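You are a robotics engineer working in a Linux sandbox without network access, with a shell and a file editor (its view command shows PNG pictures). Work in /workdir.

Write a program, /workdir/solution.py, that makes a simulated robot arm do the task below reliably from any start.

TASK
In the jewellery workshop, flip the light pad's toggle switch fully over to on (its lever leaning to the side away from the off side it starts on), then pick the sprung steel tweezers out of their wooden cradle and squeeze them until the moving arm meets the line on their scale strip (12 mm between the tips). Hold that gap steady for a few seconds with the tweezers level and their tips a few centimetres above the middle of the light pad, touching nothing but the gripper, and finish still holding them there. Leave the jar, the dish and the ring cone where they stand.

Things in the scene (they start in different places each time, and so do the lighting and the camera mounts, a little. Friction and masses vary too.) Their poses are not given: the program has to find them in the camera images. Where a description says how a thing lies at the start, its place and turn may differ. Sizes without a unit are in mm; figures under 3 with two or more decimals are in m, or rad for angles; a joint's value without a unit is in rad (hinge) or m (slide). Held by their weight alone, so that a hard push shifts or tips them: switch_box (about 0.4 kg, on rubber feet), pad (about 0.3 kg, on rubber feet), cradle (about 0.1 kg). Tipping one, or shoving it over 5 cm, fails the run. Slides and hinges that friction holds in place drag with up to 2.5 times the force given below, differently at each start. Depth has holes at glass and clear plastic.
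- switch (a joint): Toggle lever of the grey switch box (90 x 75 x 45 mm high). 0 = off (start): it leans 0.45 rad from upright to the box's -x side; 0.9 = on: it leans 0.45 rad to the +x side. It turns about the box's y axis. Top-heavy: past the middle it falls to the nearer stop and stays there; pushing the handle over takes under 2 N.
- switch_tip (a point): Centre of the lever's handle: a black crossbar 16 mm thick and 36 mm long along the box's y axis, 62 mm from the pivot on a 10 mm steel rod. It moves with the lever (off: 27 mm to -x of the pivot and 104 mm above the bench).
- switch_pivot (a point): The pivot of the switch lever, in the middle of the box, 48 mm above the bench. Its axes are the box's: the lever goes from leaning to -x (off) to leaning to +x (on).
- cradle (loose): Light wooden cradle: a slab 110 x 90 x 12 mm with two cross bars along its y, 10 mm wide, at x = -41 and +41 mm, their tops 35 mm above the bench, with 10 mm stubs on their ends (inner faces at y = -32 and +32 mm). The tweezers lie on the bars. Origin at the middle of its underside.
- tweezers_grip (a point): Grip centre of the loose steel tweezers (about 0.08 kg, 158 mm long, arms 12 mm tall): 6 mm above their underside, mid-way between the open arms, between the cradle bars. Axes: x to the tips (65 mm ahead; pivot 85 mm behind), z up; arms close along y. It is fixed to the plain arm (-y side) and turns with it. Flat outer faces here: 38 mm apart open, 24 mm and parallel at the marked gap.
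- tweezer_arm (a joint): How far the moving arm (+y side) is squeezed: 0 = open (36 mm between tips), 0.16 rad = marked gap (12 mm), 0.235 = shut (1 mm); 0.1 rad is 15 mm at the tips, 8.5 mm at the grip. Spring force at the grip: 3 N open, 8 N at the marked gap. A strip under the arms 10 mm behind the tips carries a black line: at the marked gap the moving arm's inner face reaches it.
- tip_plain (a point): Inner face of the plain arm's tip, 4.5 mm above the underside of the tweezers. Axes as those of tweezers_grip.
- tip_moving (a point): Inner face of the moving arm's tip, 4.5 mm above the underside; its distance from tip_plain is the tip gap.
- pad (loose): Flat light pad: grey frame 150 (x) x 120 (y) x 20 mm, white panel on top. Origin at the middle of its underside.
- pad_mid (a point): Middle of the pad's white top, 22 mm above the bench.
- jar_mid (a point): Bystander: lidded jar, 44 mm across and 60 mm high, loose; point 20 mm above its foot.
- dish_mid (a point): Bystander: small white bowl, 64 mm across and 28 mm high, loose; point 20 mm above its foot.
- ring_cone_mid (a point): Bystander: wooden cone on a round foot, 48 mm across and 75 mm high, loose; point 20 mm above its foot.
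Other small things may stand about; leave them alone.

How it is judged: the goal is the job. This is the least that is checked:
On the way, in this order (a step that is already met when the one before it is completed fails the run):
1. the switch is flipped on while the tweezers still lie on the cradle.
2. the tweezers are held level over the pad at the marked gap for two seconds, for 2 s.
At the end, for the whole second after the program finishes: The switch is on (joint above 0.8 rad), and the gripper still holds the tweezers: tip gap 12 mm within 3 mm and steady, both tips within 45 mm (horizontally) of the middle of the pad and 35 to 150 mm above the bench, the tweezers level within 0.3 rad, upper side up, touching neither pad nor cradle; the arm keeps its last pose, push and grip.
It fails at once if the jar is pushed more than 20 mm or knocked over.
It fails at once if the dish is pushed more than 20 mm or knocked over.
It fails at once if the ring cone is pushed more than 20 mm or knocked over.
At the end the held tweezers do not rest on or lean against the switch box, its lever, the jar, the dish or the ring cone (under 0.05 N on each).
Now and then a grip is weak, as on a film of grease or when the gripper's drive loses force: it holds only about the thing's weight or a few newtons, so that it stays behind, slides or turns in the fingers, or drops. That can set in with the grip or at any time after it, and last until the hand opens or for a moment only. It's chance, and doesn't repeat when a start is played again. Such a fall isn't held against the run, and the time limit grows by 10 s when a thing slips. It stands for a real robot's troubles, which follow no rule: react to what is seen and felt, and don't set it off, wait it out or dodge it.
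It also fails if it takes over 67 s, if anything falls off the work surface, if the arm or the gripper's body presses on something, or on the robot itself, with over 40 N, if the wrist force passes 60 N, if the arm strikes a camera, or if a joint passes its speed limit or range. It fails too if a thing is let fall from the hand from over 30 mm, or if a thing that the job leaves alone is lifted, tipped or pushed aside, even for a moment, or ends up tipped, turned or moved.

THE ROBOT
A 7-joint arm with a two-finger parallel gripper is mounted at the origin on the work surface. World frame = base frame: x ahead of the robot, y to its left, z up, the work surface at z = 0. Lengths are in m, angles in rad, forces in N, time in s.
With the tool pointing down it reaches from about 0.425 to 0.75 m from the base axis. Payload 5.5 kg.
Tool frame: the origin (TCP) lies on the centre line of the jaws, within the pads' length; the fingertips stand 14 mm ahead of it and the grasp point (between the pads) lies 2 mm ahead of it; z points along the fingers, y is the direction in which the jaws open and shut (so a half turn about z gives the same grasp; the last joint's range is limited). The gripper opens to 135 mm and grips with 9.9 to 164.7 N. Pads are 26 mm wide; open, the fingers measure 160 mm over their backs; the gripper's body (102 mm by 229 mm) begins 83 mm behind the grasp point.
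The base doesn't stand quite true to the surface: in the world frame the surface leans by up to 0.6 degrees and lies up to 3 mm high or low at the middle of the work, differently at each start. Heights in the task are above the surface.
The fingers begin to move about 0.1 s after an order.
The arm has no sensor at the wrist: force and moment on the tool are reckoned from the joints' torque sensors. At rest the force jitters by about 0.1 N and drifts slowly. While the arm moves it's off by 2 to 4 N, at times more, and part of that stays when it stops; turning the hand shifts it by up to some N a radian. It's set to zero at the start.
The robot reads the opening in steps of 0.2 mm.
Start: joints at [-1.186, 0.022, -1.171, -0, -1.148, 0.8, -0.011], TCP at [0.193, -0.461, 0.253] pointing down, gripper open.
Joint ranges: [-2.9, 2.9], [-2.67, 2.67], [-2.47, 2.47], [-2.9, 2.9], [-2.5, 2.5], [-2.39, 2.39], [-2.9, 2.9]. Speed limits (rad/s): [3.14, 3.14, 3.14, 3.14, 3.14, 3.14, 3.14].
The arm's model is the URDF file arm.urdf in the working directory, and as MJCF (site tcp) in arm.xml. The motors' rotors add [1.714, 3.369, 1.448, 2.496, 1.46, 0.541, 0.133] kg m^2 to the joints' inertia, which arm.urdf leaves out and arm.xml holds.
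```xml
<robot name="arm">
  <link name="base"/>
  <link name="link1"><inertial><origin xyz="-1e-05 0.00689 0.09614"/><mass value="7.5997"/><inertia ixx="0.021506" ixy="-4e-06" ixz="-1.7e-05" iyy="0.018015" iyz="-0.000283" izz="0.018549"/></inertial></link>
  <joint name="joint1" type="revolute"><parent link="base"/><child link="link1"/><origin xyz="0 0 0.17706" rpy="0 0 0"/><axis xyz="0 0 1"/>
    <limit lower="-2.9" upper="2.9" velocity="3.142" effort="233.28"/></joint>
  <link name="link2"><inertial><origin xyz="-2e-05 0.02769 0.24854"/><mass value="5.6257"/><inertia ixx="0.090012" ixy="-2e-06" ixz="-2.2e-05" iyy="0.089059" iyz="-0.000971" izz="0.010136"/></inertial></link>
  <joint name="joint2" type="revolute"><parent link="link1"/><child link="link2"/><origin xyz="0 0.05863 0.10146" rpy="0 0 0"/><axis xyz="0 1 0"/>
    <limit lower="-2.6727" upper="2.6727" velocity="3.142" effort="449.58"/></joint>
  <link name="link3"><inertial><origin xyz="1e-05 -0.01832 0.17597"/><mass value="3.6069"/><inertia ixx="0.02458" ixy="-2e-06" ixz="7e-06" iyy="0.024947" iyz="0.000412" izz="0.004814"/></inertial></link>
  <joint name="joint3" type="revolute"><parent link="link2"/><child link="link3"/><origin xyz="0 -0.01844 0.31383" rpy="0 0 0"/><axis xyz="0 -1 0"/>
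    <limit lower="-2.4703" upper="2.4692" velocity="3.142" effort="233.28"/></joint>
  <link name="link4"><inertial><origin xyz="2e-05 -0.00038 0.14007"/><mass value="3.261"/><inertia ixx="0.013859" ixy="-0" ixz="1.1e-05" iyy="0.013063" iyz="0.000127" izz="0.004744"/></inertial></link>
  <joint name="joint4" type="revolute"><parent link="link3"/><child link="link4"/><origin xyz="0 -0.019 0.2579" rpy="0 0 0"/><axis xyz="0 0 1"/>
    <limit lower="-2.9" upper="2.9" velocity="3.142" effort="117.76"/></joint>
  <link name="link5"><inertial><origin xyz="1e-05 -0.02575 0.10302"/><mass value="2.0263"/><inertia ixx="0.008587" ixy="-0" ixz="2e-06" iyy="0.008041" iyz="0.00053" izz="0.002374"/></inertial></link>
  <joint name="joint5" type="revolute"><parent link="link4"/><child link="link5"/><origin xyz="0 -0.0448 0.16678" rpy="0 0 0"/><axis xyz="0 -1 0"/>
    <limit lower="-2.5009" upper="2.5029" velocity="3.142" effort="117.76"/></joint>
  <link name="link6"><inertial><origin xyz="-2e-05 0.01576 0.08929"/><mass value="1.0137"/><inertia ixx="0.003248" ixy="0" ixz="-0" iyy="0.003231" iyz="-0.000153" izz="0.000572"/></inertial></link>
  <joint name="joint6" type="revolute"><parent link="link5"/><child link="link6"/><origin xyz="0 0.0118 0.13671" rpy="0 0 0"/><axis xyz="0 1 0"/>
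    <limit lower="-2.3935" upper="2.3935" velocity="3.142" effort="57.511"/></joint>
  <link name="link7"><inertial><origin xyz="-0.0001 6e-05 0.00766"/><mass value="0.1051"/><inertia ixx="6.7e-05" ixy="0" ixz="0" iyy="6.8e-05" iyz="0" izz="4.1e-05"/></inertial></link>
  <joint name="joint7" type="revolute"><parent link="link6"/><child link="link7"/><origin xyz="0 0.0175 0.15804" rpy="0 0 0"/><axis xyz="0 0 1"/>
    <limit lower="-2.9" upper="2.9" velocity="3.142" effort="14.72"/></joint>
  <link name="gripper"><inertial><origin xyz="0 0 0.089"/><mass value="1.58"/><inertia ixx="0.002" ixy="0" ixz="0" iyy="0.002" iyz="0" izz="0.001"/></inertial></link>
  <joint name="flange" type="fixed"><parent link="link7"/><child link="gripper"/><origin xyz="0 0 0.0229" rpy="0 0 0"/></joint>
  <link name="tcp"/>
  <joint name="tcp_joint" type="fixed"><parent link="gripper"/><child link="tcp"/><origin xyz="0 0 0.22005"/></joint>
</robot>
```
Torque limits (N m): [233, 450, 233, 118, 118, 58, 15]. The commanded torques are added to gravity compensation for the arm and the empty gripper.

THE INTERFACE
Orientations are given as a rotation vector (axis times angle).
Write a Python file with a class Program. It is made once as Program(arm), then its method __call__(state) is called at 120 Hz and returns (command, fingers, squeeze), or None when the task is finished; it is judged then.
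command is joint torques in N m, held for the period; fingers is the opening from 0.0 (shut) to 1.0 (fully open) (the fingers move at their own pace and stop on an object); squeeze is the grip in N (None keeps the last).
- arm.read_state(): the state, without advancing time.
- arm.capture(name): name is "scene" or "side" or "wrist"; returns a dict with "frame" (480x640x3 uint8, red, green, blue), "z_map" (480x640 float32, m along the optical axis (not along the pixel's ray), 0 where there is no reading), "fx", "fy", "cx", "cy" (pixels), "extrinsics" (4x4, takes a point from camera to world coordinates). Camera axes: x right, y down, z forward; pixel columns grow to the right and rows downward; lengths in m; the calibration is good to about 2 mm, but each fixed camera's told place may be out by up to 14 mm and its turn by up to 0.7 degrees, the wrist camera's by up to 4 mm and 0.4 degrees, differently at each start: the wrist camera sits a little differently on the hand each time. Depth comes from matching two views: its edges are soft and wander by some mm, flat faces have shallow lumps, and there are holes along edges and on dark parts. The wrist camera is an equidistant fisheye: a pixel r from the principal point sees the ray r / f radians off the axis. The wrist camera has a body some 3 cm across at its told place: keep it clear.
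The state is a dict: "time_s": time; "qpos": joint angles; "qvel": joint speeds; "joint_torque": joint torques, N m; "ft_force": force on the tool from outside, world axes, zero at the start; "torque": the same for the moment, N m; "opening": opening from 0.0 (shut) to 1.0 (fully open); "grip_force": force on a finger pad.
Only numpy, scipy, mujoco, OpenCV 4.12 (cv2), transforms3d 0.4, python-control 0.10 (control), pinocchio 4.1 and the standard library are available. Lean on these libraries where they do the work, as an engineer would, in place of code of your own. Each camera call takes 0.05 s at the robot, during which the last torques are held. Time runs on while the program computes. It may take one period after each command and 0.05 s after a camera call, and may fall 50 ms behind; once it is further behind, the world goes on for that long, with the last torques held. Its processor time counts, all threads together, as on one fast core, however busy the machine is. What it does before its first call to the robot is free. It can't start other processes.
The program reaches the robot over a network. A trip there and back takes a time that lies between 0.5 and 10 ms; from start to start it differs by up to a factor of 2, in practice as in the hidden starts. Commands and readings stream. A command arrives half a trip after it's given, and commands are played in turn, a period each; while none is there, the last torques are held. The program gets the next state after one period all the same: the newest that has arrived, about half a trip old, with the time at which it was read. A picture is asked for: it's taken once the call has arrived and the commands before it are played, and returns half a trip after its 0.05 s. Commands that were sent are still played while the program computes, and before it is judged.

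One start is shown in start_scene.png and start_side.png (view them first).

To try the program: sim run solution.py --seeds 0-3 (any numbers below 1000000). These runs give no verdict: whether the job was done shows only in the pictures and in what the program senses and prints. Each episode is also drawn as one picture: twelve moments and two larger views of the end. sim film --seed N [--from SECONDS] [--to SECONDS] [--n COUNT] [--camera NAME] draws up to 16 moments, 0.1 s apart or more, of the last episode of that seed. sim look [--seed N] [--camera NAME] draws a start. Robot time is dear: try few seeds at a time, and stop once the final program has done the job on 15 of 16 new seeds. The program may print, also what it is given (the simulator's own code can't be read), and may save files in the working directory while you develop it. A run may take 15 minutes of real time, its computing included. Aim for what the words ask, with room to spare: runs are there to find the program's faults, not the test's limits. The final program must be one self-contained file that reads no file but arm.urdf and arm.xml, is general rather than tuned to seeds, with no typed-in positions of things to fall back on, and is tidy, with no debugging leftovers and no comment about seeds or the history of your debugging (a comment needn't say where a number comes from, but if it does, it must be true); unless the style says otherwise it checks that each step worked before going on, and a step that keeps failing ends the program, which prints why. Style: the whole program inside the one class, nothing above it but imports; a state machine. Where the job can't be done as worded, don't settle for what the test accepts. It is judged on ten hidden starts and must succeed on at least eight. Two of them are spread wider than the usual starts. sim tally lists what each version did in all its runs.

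```bash
cd /workdir; ls -la; cat arm.xml; sim --help; nproc; python -c "import sys;print(sys.version)"
```

View /workdir/start_scene.png

View /workdir/start_side.png

```text
total 844
drwxr-xr-x  3 agent agent   4096 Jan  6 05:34 .
drwxr-xr-x 23 root  root    4096 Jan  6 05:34 ..
-rw-r--r--  1 agent agent   3487 Jan  1  1970 arm.urdf
-rw-r--r--  1 agent agent   2418 Jan  1  1970 arm.xml
drwxr-xr-x  2 agent agent   4096 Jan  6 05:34 pics
-rw-r--r--  1 agent agent 424243 Jan  1  1970 start_scene.png
-rw-r--r--  1 agent agent 417780 Jan  1  1970 start_side.png
<mujoco model="arm">
  <compiler angle="radian" eulerseq="XYZ"/>
  <worldbody>
    <body name="link1" pos="0 0 0.17706" euler="0 0 0">
      <joint name="joint1" axis="0 0 1" range="-2.9 2.9" armature="1.71"/>
      <inertial pos="-1e-05 0.00689 0.09614" mass="7.5997" fullinertia="0.021506 0.018015 0.018549 -4e-06 -1.7e-05 -0.000283"/>
      <body name="link2" pos="0 0.05863 0.10146" euler="0 0 0">
        <joint name="joint2" axis="0 1 0" range="-2.6727 2.6727" armature="3.37"/>
        <inertial pos="-2e-05 0.02769 0.24854" mass="5.6257" fullinertia="0.090012 0.089059 0.010136 -2e-06 -2.2e-05 -0.000971"/>
        <body name="link3" pos="0 -0.01844 0.31383" euler="0 0 0">
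          <joint name="joint3" axis="0 -1 0" range="-2.4703 2.4692" armature="1.45"/>
          <inertial pos="1e-05 -0.01832 0.17597" mass="3.6069" fullinertia="0.02458 0.024947 0.004814 -2e-06 7e-06 0.000412"/>
          <body name="link4" pos="0 -0.019 0.2579" euler="0 0 0">
            <joint name="joint4" axis="0 0 1" range="-2.9 2.9" armature="2.5"/>
            <inertial pos="2e-05 -0.00038 0.14007" mass="3.261" fullinertia="0.013859 0.013063 0.004744 -0 1.1e-05 0.000127"/>
            <body name="link5" pos="0 -0.0448 0.16678" euler="0 0 0">
              <joint name="joint5" axis="0 -1 0" range="-2.5009 2.5029" armature="1.46"/>
              <inertial pos="1e-05 -0.02575 0.10302" mass="2.0263" fullinertia="0.008587 0.008041 0.002374 -0 2e-06 0.00053"/>
              <body name="link6" pos="0 0.0118 0.13671" euler="0 0 0">
                <joint name="joint6" axis="0 1 0" range="-2.3935 2.3935" armature="0.541"/>
                <inertial pos="-2e-05 0.01576 0.08929" mass="1.0137" fullinertia="0.003248 0.003231 0.000572 0 -0 -0.000153"/>
                <body name="link7" pos="0 0.0175 0.15804" euler="0 0 0">
                  <joint name="joint7" axis="0 0 1" range="-2.9 2.9" armature="0.133"/>
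                  <inertial pos="-0.0001 6e-05 0.00766" mass="0.1051" fullinertia="6.7e-05 6.8e-05 4.1e-05 0 0 0"/>
                  <body name="gripper" pos="0 0 0.0229" euler="0 0 0">
                    <inertial pos="0 0 0.089" mass="1.58" diaginertia="0.002 0.002 0.001"/>
                    <site name="tcp" pos="0 0 0.22005"/>
                  </body>
                </body>
              </body>
            </body>
          </body>
        </body>
      </body>
    </body>
  </worldbody>
</mujoco>usage: sim [-h] {run,look,film,tally} ...

positional arguments:
  {run,look,film,tally}

options:
  -h, --help            show this help message and exit
4
3.13.15 (main, Aug  5 2026, 12:25:43) [GCC 15.3.0]
```

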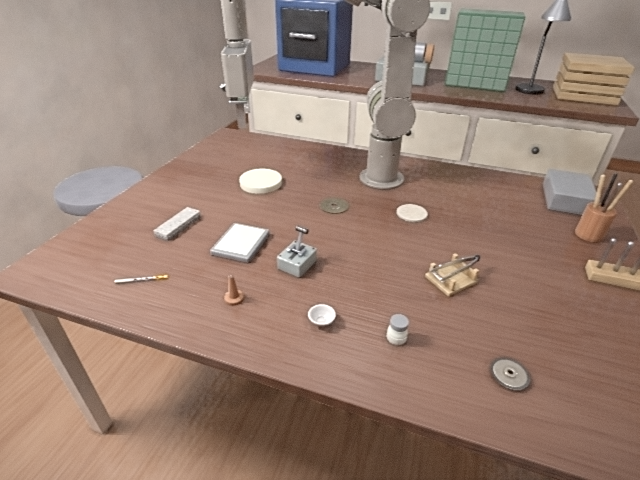

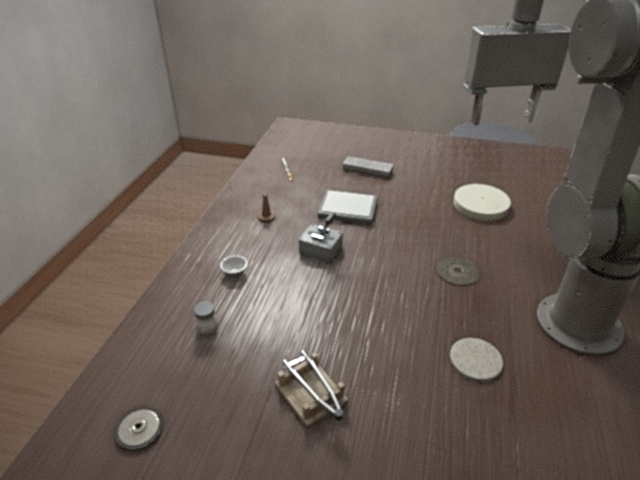

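```bash
cd /workdir; for c in run look film tally; do sim $c --help; done; for s in 1 2 3 4 5 6; do sim look --seed $s; done; sim look --seed 1 --camera wrist; ls pics
```

```text
usage: sim run [-h] [--seeds SEEDS] [--film] program

positional arguments:
  program

options:
  -h, --help     show this help message and exit
  --seeds SEEDS
  --film
usage: sim look [-h] [--seed SEED] [--camera CAMERA]

options:
  -h, --help       show this help message and exit
  --seed SEED
  --camera CAMERA
usage: sim film [-h] [--seed SEED] [--from START] [--to STOP] [--n N]
                [--camera CAMERA]

options:
  -h, --help       show this help message and exit
  --seed SEED
  --from START
  --to STOP
  --n N
  --camera CAMERA
usage: sim tally [-h] [program]

positional arguments:
  program

options:
  -h, --help  show this help message and exit
picture: /workdir/pics/look_1.png
picture: /workdir/pics/look_2.png
picture: /workdir/pics/look_3.png
picture: /workdir/pics/look_4.png
picture: /workdir/pics/look_5.png
picture: /workdir/pics/look_6.png
picture: /workdir/pics/look_7.png
look_1.png
look_2.png
look_3.png
look_4.png
look_5.png
look_6.png
look_7.png
```

```bash
cd /workdir; python -c "
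import cv2,numpy as np
im=[cv2.imread(f'pics/look_{i}.png') for i in range(1,8)]
print([i.shape for i in im])
cv2.imwrite('m.png',np.vstack([np.hstack(im[0:3]),np.hstack(im[3:6])]))"
```

View /workdir/m.png

View /workdir/pics/look_7.png

```text
[(480, 640, 3), (480, 640, 3), (480, 640, 3), (480, 640, 3), (480, 640, 3), (480, 640, 3), (480, 640, 3)]
```

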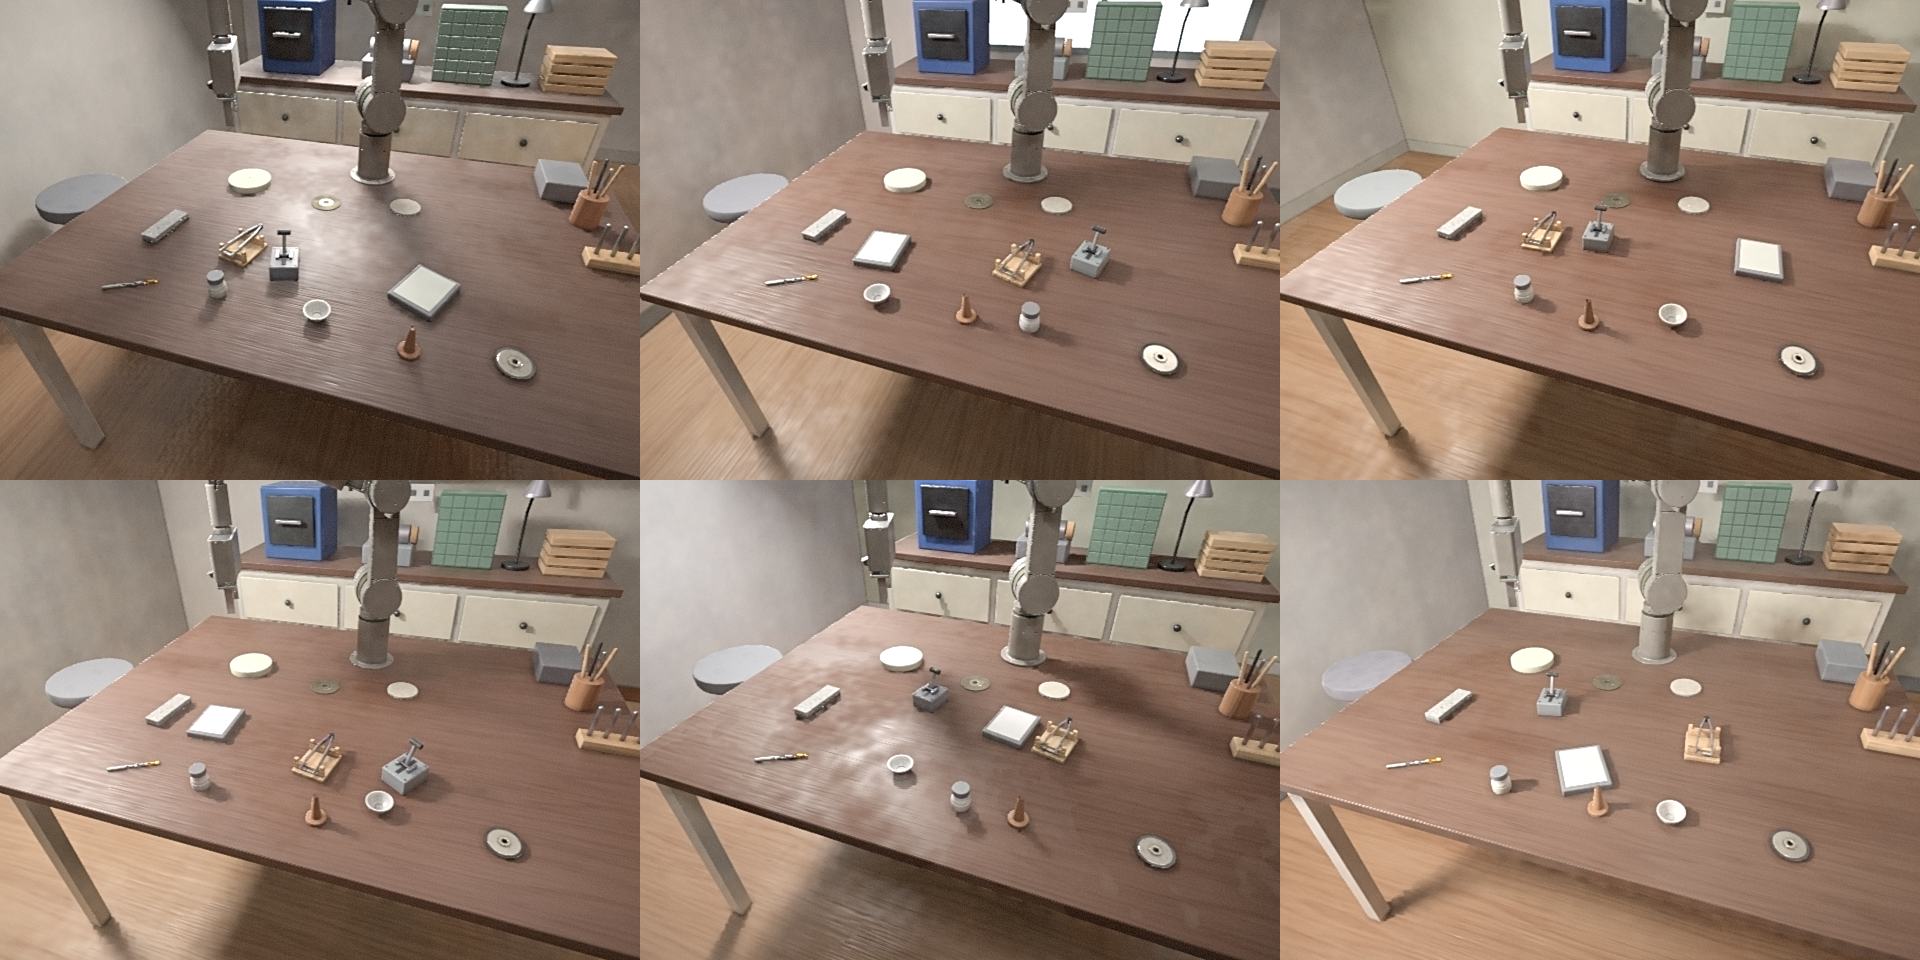

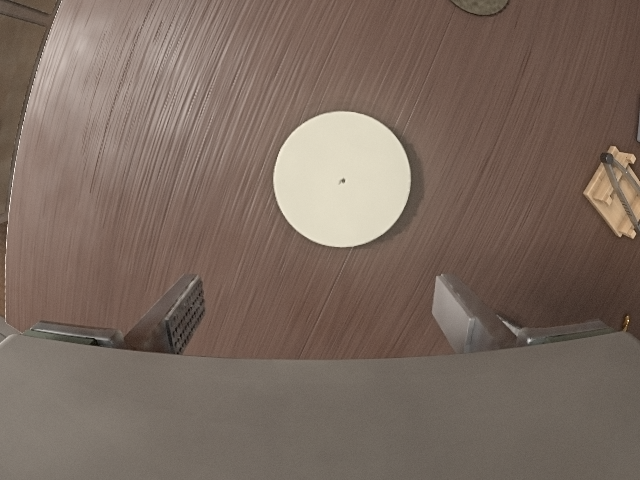

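```bash
cd /workdir; mkdir -p data; cat > probe.py <<'E'
import numpy as np, mujoco, pickle, time
from scipy.spatial.transform import Rotation as Rot
class Program:
    def __init__(s, arm):
        s.arm=arm; s.m=mujoco.MjModel.from_xml_path('arm.xml'); s.d=mujoco.MjData(s.m)
        s.st=arm.read_state(); s.q=np.array(s.st['qpos']); s.q0=s.q.copy(); s.v=np.zeros(7); s.a=np.zeros(7); s.I=np.zeros(7)
        s.g=s.run(); s.f=1.0; s.sq=20; s.log=[]; s.caps=[]
    def fk(s,q):
        s.d.qpos[:]=q; mujoco.mj_kinematics(s.m,s.d); mujoco.mj_comPos(s.m,s.d)
        return s.d.site_xpos[0].copy(), s.d.site_xmat[0].reshape(3,3).copy()
    def ik(s,p,R,q):
        q=q.copy(); J=np.zeros((6,7))
        for i in range(100):
            pp,RR=s.fk(q); e=np.r_[p-pp,Rot.from_matrix(R@RR.T).as_rotvec()]
            mujoco.mj_jacSite(s.m,s.d,J[:3],J[3:],0); Ji=J.T@np.linalg.inv(J@J.T+1e-5*np.eye(6))
            n=s.q0-q; n[[0,6]]=0
            dq=Ji@e+0.2*(np.eye(7)-Ji@J)@n*(i<80); q+=dq*min(1,.3/max(abs(dq).max(),1e-9))
        return q
    def go(s,q1,T):
        q0=s.q.copy(); n=int(T*120)
        for i in range(1,n+1):
            u=i/n; s.q=q0+(q1-q0)*(10*u**3-15*u**4+6*u**5); s.v=(q1-q0)*30*u*u*(1-u)**2/T; s.a=(q1-q0)*60*u*(1-u)*(1-2*u)/T/T
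            yield
    def wait(s,T):
        for i in range(int(T*120)): yield
    def cap(s,n):
        c=s.arm.capture(n); c['name']=n; c['q']=np.array(s.st['qpos']); c['tcp']=s.fk(c['q']); s.caps.append(c)
    def down(s,yaw): return Rot.from_euler('z',yaw).as_matrix()@np.diag([-1.,1,-1])
    def run(s):
        print(s.st, s.fk(s.q))
        for n in ['scene','side','wrist']:
            s.cap(n); yield from s.wait(.1)
        for az in [-.45,0,.45]:
            q=s.q.copy(); q[0]=az
            yield from s.go(s.ik(np.array([.57*np.cos(az),.57*np.sin(az),.22]),s.down(az),q),1.5)
            yield from s.wait(.5); s.cap('wrist'); yield from s.wait(.1)
        s.f=0.4; yield from s.wait(1.2); s.f=0.2; yield from s.wait(.8);s.f=0.19; yield from s.wait(.5); s.cap('wrist'); s.f=0; yield from s.wait(1.0); s.cap('wrist')
        yield
        pickle.dump((s.caps,s.log),open(f'data/p{int(time.time()*1000)}.pk','wb'))
    def __call__(s,st):
        s.st=st
        try: next(s.g)
        except StopIteration: return None
        q=np.array(st['qpos']); v=np.array(st['qvel'])
        s.d.qpos[:]=q; s.d.qvel[:]=v; mujoco.mj_forward(s.m,s.d); M=np.zeros((7,7)); mujoco.mj_fullM(s.m,s.d,M) if not hasattr(s.d,'qM') else mujoco.mj_fullM(s.m,M,s.d.qM)
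        e=s.q-q; s.I+=e/120
        tau=M@(s.a+400*e+32*(s.v-v)+1500*s.I)
        s.log.append(dict(st,qd=s.q.copy(),tau=tau,f=s.f))
        return tau,s.f,s.sq
E
python -c "
import mujoco;print(mujoco.__version__, mujoco.mj_fullM.__doc__); m=mujoco.MjModel.from_xml_path('arm.xml'); print(hasattr(mujoco.MjData(m),'qM'))"; python -c "import matplotlib"
```

```text
3.10.0 mj_fullM(m: mujoco._structs.MjModel, d: mujoco._structs.MjData, dst: typing.Annotated[numpy.typing.NDArray[numpy.float64], "[m, n]", "flags.writeable", "flags.c_contiguous"]) -> None

Convert sparse inertia matrix into full (i.e. dense) matrix.

True
```

```bash
cd /workdir; sed -i "s/mujoco.mj_fullM(s.m,s.d,M) if not.*/mujoco.mj_fullM(s.m,s.d,M)/" probe.py; time sim run probe.py --seeds 1; ls data
```

```text
seed 1: ran (11.9 s)
  peaks (forces smoothed over 0.04 s; joint_speed as a share of its limit): {'wrist_N': 2.28, 'joint_speed': 0.29}
  printed:
    {'time_s': 0.0, 'qpos': array([-1.18640192e+00,  2.29852487e-02, -1.17156384e+00,  6.10721224e-05,
           -1.14814667e+00,  8.00209095e-01, -1.14056239e-02]), 'qvel': array([-5.19353990e-04, -2.74718392e-05,  6.50826686e-04,  5.03044458e-04,
            3.62790061e-04,  4.74099026e-04,  2.65725624e-04]), 'joint_torque': array([ 2.59063203e-01, -4.02252598e+01,  3.96884822e+01, -1.54347759e+00,
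            4.15720335e+00,  1.00308055e-03,  6.43329074e-02]), 'ft_force': array([0., 0., 0.]), 'torque': array([ 0.00579624, -0.01326152,  0.00392356]), 'grip_force': 0.0, 'opening': 1.0001257768570582} (array([ 0.19266132, -0.46102035,  0.25196304]), array([[-3.85566939e-01,  9.22679762e-01, -4.39443240e-04],
           [ 9.22678934e-01,  3.85567182e-01,  1.23772943e-03],
           [ 1.31146279e-03,  7.17625263e-05, -9.99999137e-01]]))
seed 1 drawn, picture: /workdir/pics/film_1_1.png
1 run
p1799213763820.pk

real	0m11.492s
user	0m0.025s
sys	0m0.004s
```

```bash
cd /workdir; cat > v.py <<'E'
import pickle,glob,numpy as np,cv2,matplotlib; matplotlib.use('Agg'); import matplotlib.pyplot as plt
np.set_printoptions(precision=4,suppress=True,linewidth=150)
caps,log=pickle.load(open(sorted(glob.glob('data/p*'))[-1],'rb'))
def cloud(c):
    v,u=np.mgrid[:480,:640]; x=(u-c['cx'])/c['fx']; y=(v-c['cy'])/c['fy']
    if c['name']=='wrist':
        r=np.hypot(x,y)+1e-9; k=np.tan(np.minimum(r,1.5))/r; x=x*k;y=y*k
    z=c['z_map']; P=np.stack([x*z,y*z,z],-1)@c['extrinsics'][:3,:3].T+c['extrinsics'][:3,3]; P[z==0]=np.nan; return P
rows=[]
for c in caps:
    print(c['name'],c['fx'],c['fy'],c['cx'],c['cy'],c['extrinsics'][:3,3])
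    if c['name']=='wrist':
        T=np.eye(4);T[:3,3],T[:3,:3]=c['tcp']; print((np.linalg.inv(T)@c['extrinsics'])[:3])
    P=cloud(c); h=cv2.applyColorMap(np.clip((np.nan_to_num(P[...,2])+.02)/.13*255,0,255).astype('uint8'),cv2.COLORMAP_TURBO); h[c['z_map']==0]=0
    rows.append(np.hstack([c['frame'][...,::-1],h]))
cv2.imwrite('m.png',np.vstack(rows[:2])); cv2.imwrite('m2.png',np.vstack(rows[3:6]+rows[7:]))
t=np.array([l['time_s'] for l in log]); g=lambda k:np.array([l[k] for l in log])
f,a=plt.subplots(5,figsize=(14,12)); a[0].plot(t,g('qd')-g('qpos'));a[0].legend(range(1,8));a[1].plot(t,g('tau'));a[2].plot(t,g('ft_force'));a[3].plot(t,g('opening')*135,t,g('f')*135);a[4].plot(t,g('grip_force'));plt.savefig('p.png')
print(g('opening')[-10:]*135, g('opening')[-130]*135)
E
python v.py
```

View /workdir/m.png

View /workdir/m2.png

View /workdir/p.png

```text
scene 404.35813161507554 404.35813161507554 324.90592080299496 235.59420207498258 [1.4041 0.2122 0.6825]
side 501.14480836049745 501.14480836049745 326.24251242831895 233.27985822459388 [0.3649 0.8552 0.7859]
wrist 371.64829954431775 371.64829954431775 317.420073985113 238.6754820491179 [ 0.1549 -0.3799  0.4327]
[[ 0.001  -0.9592 -0.2829  0.0897]
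 [ 1.      0.001   0.0001 -0.0035]
 [ 0.0002 -0.2829  0.9592 -0.1806]]
wrist 371.64829954431775 371.64829954431775 317.420073985113 238.6754820491179 [ 0.4313 -0.2117  0.4006]
[[ 0.0009 -0.9592 -0.2829  0.0897]
 [ 1.      0.0009  0.0001 -0.0035]
 [ 0.0002 -0.2829  0.9592 -0.1806]]
wrist 371.64829954431775 371.64829954431775 317.420073985113 238.6754820491179 [ 0.4804 -0.0033  0.4006]
[[ 0.001  -0.9591 -0.2829  0.0897]
 [ 1.      0.001   0.0001 -0.0035]
 [ 0.0002 -0.2829  0.9591 -0.1806]]
wrist 371.64829954431775 371.64829954431775 317.420073985113 238.6754820491179 [0.4339 0.2063 0.4006]
[[ 0.0009 -0.9591 -0.2829  0.0897]
 [ 1.      0.0009  0.0001 -0.0035]
 [ 0.0002 -0.2829  0.9591 -0.1806]]
wrist 371.64829954431775 371.64829954431775 317.420073985113 238.6754820491179 [0.4341 0.2059 0.4006]
[[ 0.0009 -0.9592 -0.2829  0.0897]
 [ 1.      0.0009  0.0001 -0.0035]
 [ 0.0002 -0.2829  0.9592 -0.1806]]
wrist 371.64829954431775 371.64829954431775 317.420073985113 238.6754820491179 [0.4341 0.2059 0.4006]
[[ 0.0009 -0.9592 -0.2829  0.0897]
 [ 1.      0.001   0.0001 -0.0035]
 [ 0.0002 -0.2829  0.9592 -0.1806]]
[0.4704 0.4704 0.4704 0.4704 0.4704 0.4704 0.4704 0.4704 0.4704 0.4704] 25.717519976324358
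```

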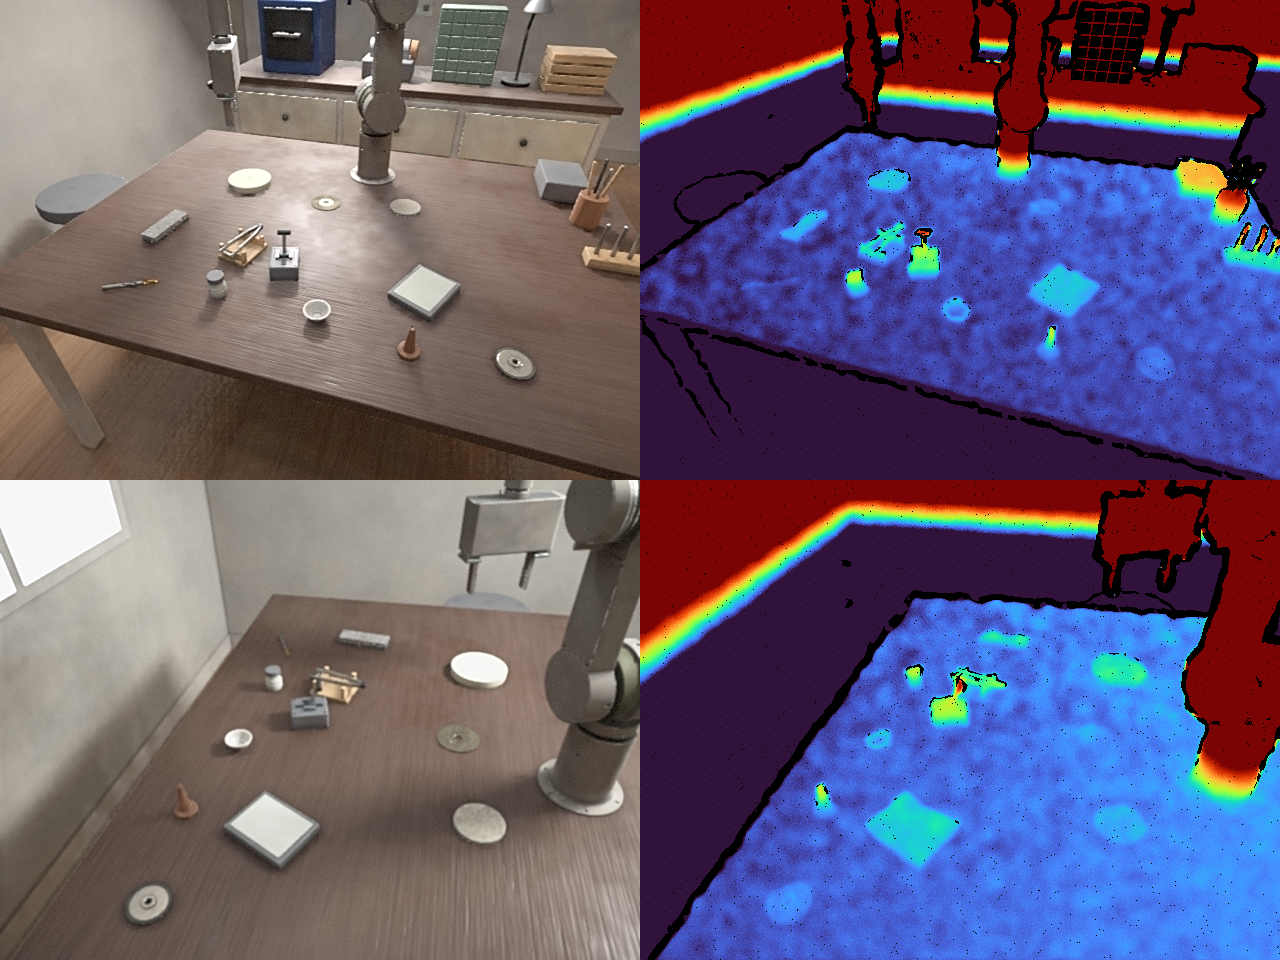

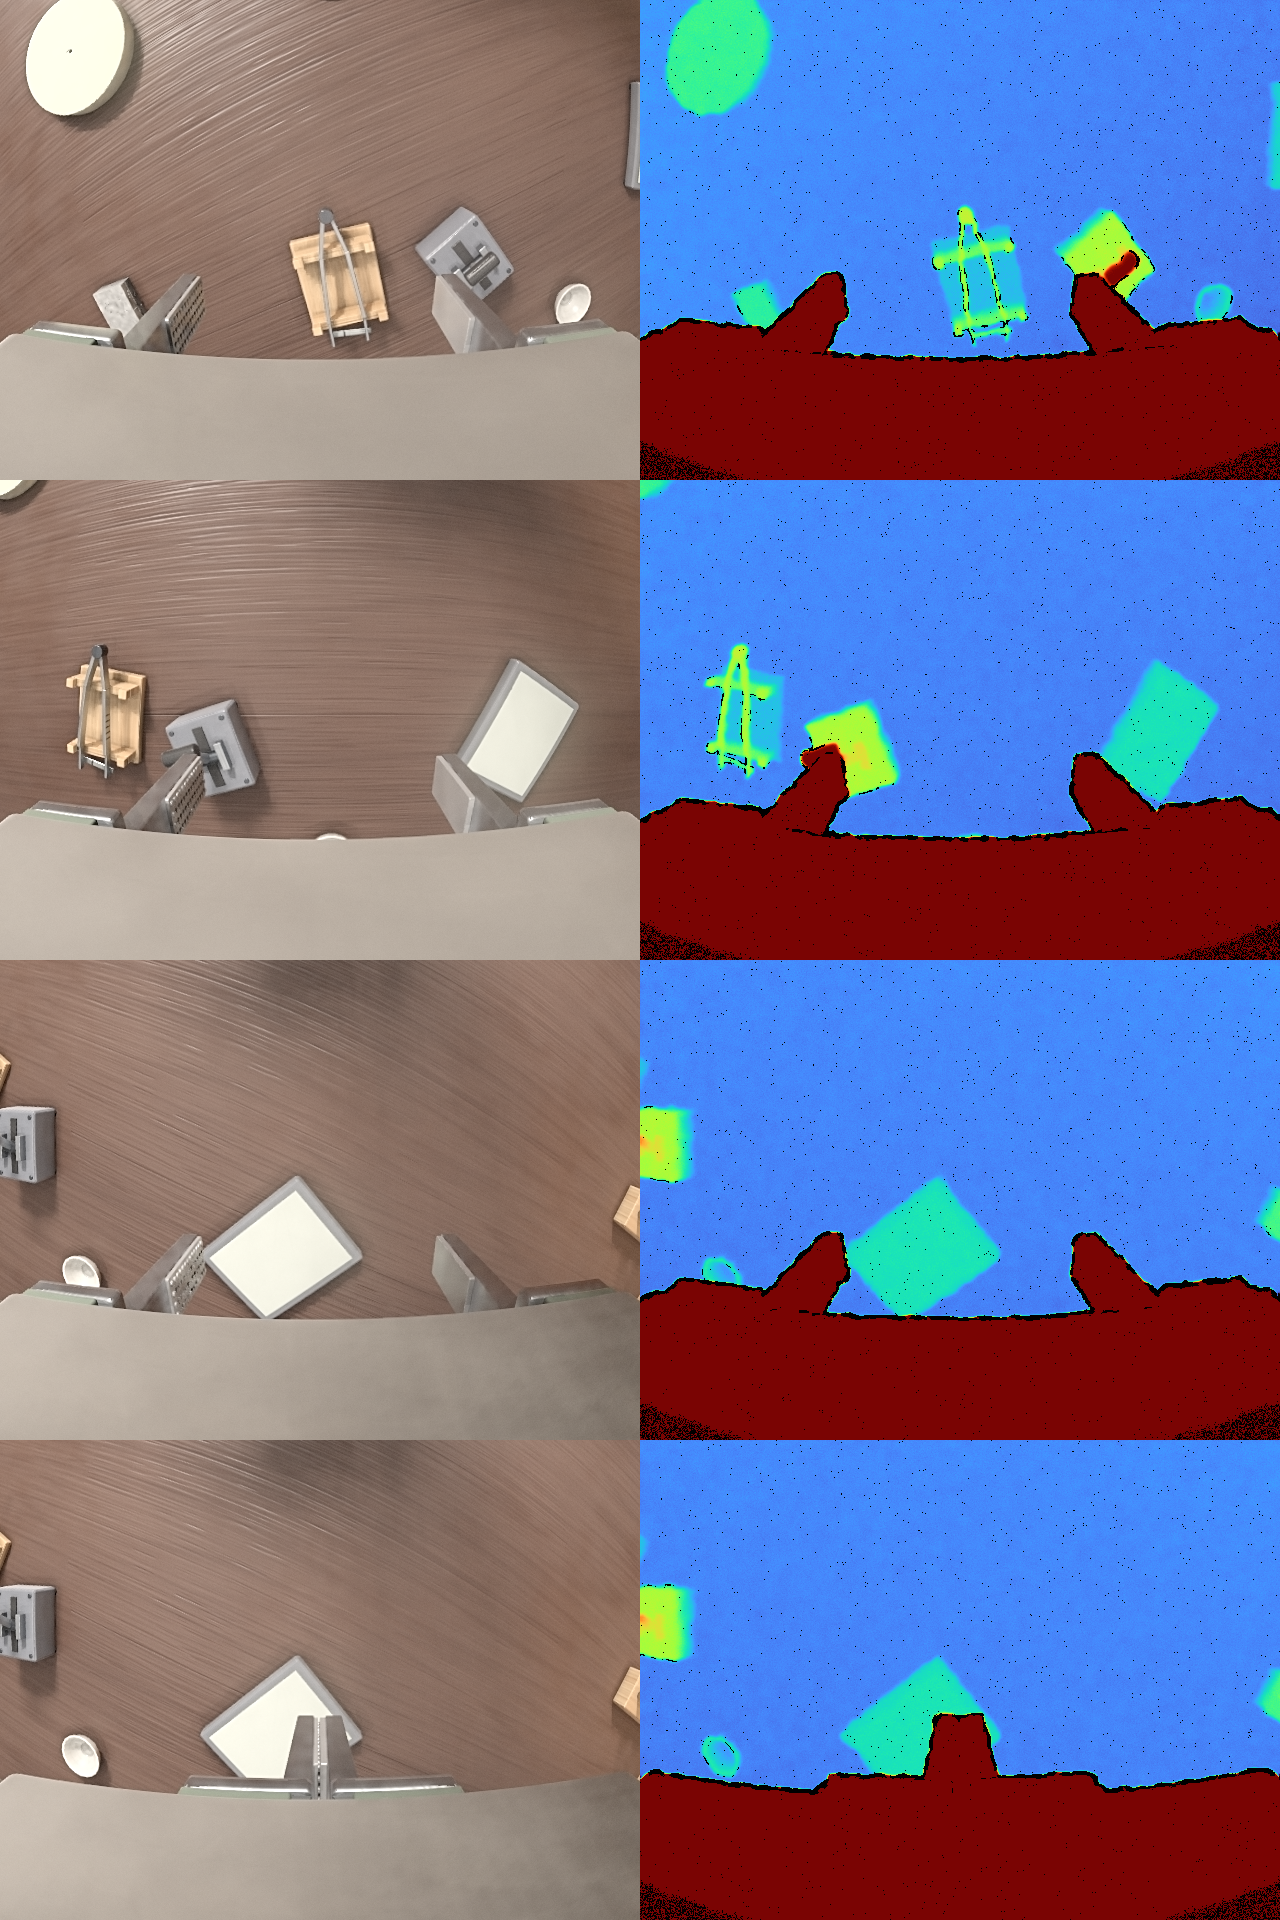

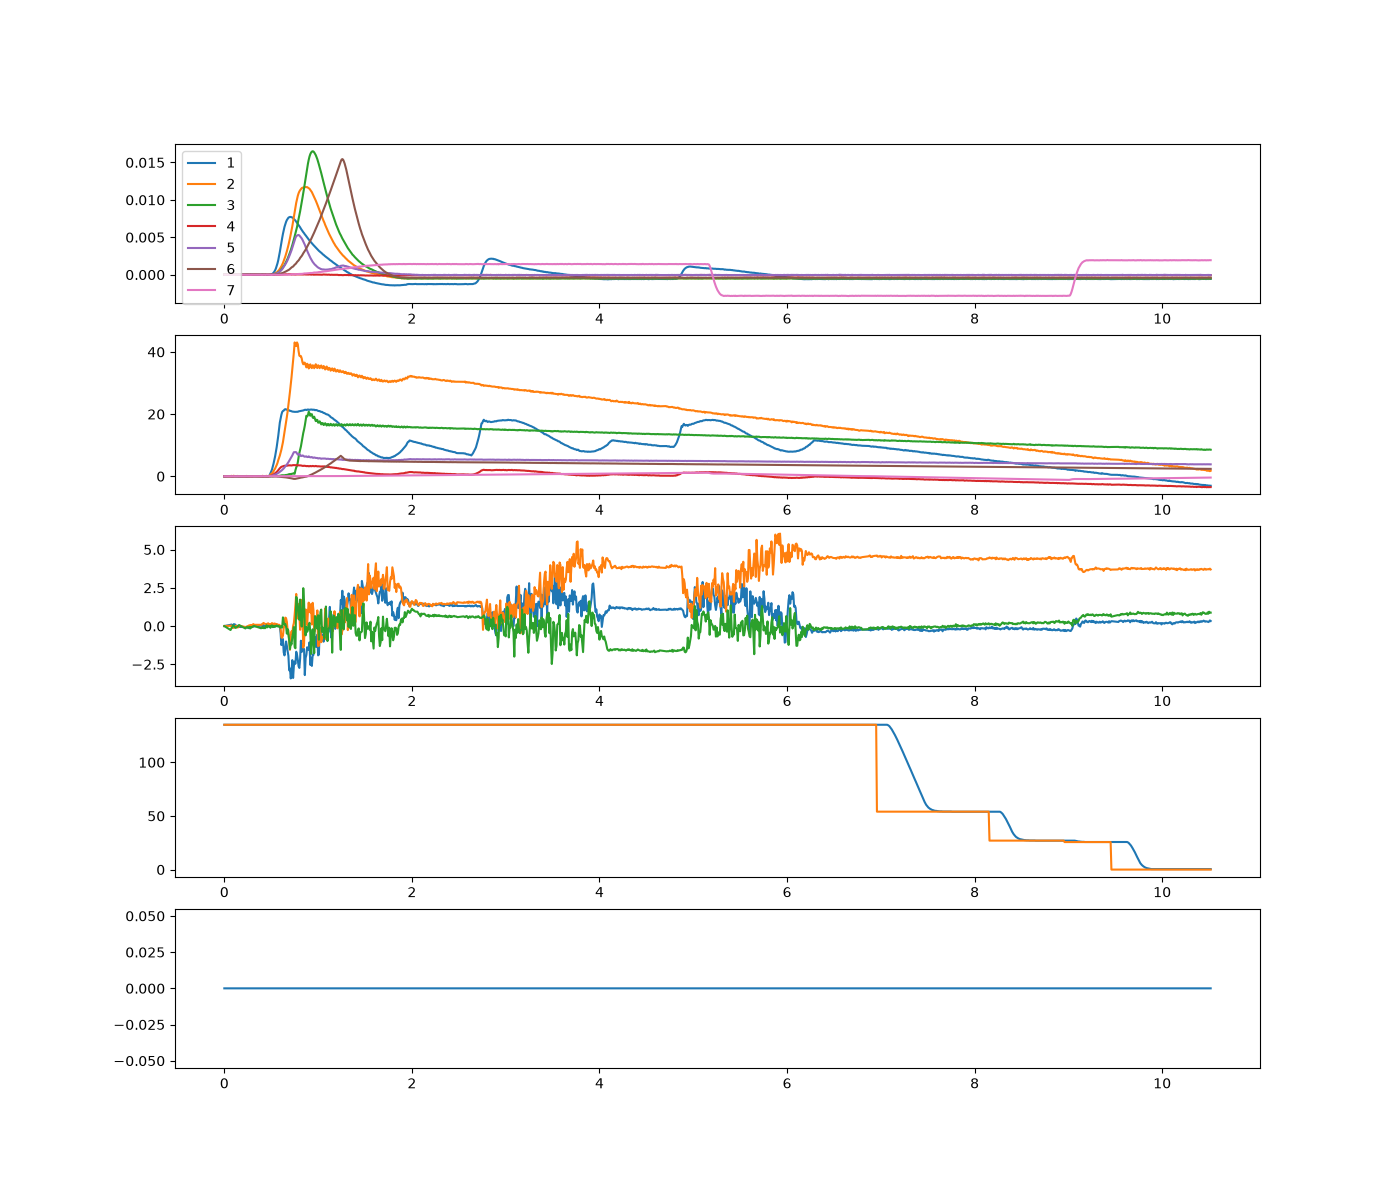

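```bash
cd /workdir; cat > u.py <<'E'
import pickle,glob,numpy as np,cv2,matplotlib; matplotlib.use('Agg'); import matplotlib.pyplot as plt
np.set_printoptions(precision=4,suppress=True,linewidth=150)
def last(p='data/p*',i=-1): return pickle.load(open(sorted(glob.glob(p))[i],'rb'))
def cloud(c):
    v,u=np.mgrid[:480,:640]; x=(u-c['cx'])/c['fx']; y=(v-c['cy'])/c['fy']
    if c['name']=='wrist':
        r=np.hypot(x,y)+1e-9; k=np.tan(np.minimum(r,1.5))/r; x=x*k;y=y*k
    z=c['z_map']; P=np.stack([x*z,y*z,z],-1)@c['extrinsics'][:3,:3].T+c['extrinsics'][:3,3]; P[z==0]=np.nan; return P
E
python - <<'E'
from u import *
caps,log=last()
P=np.vstack([cloud(c).reshape(-1,3) for c in caps[3:6]]); P=P[P[:,2]<.13]; P=P[np.argsort(P[:,2])]
f,a=plt.subplots(1,2,figsize=(18,10))
a[0].scatter(P[:,0],P[:,1],c=P[:,2],s=1,cmap='turbo'); a[0].axis('equal'); a[0].set_xlim(.4,.75);a[0].set_ylim(-.35,.05);a[0].grid()
c=caps[-1]; P=(cloud(c).reshape(-1,3)-c['tcp'][0])@c['tcp'][1]; P=P[(P[:,2]<.05)&(abs(P[:,1])<.07)]
plt.colorbar(a[1].scatter(P[:,1],-P[:,2],c=P[:,0],s=1,cmap='turbo',vmin=0,vmax=.03));a[1].grid();a[1].axis('equal')
plt.tight_layout();plt.savefig('p.png')
E
```

View /workdir/p.png

```text
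Ignoring fixed y limits to fulfill fixed data aspect with adjustable data limits.
Ignoring fixed x limits to fulfill fixed data aspect with adjustable data limits.
```

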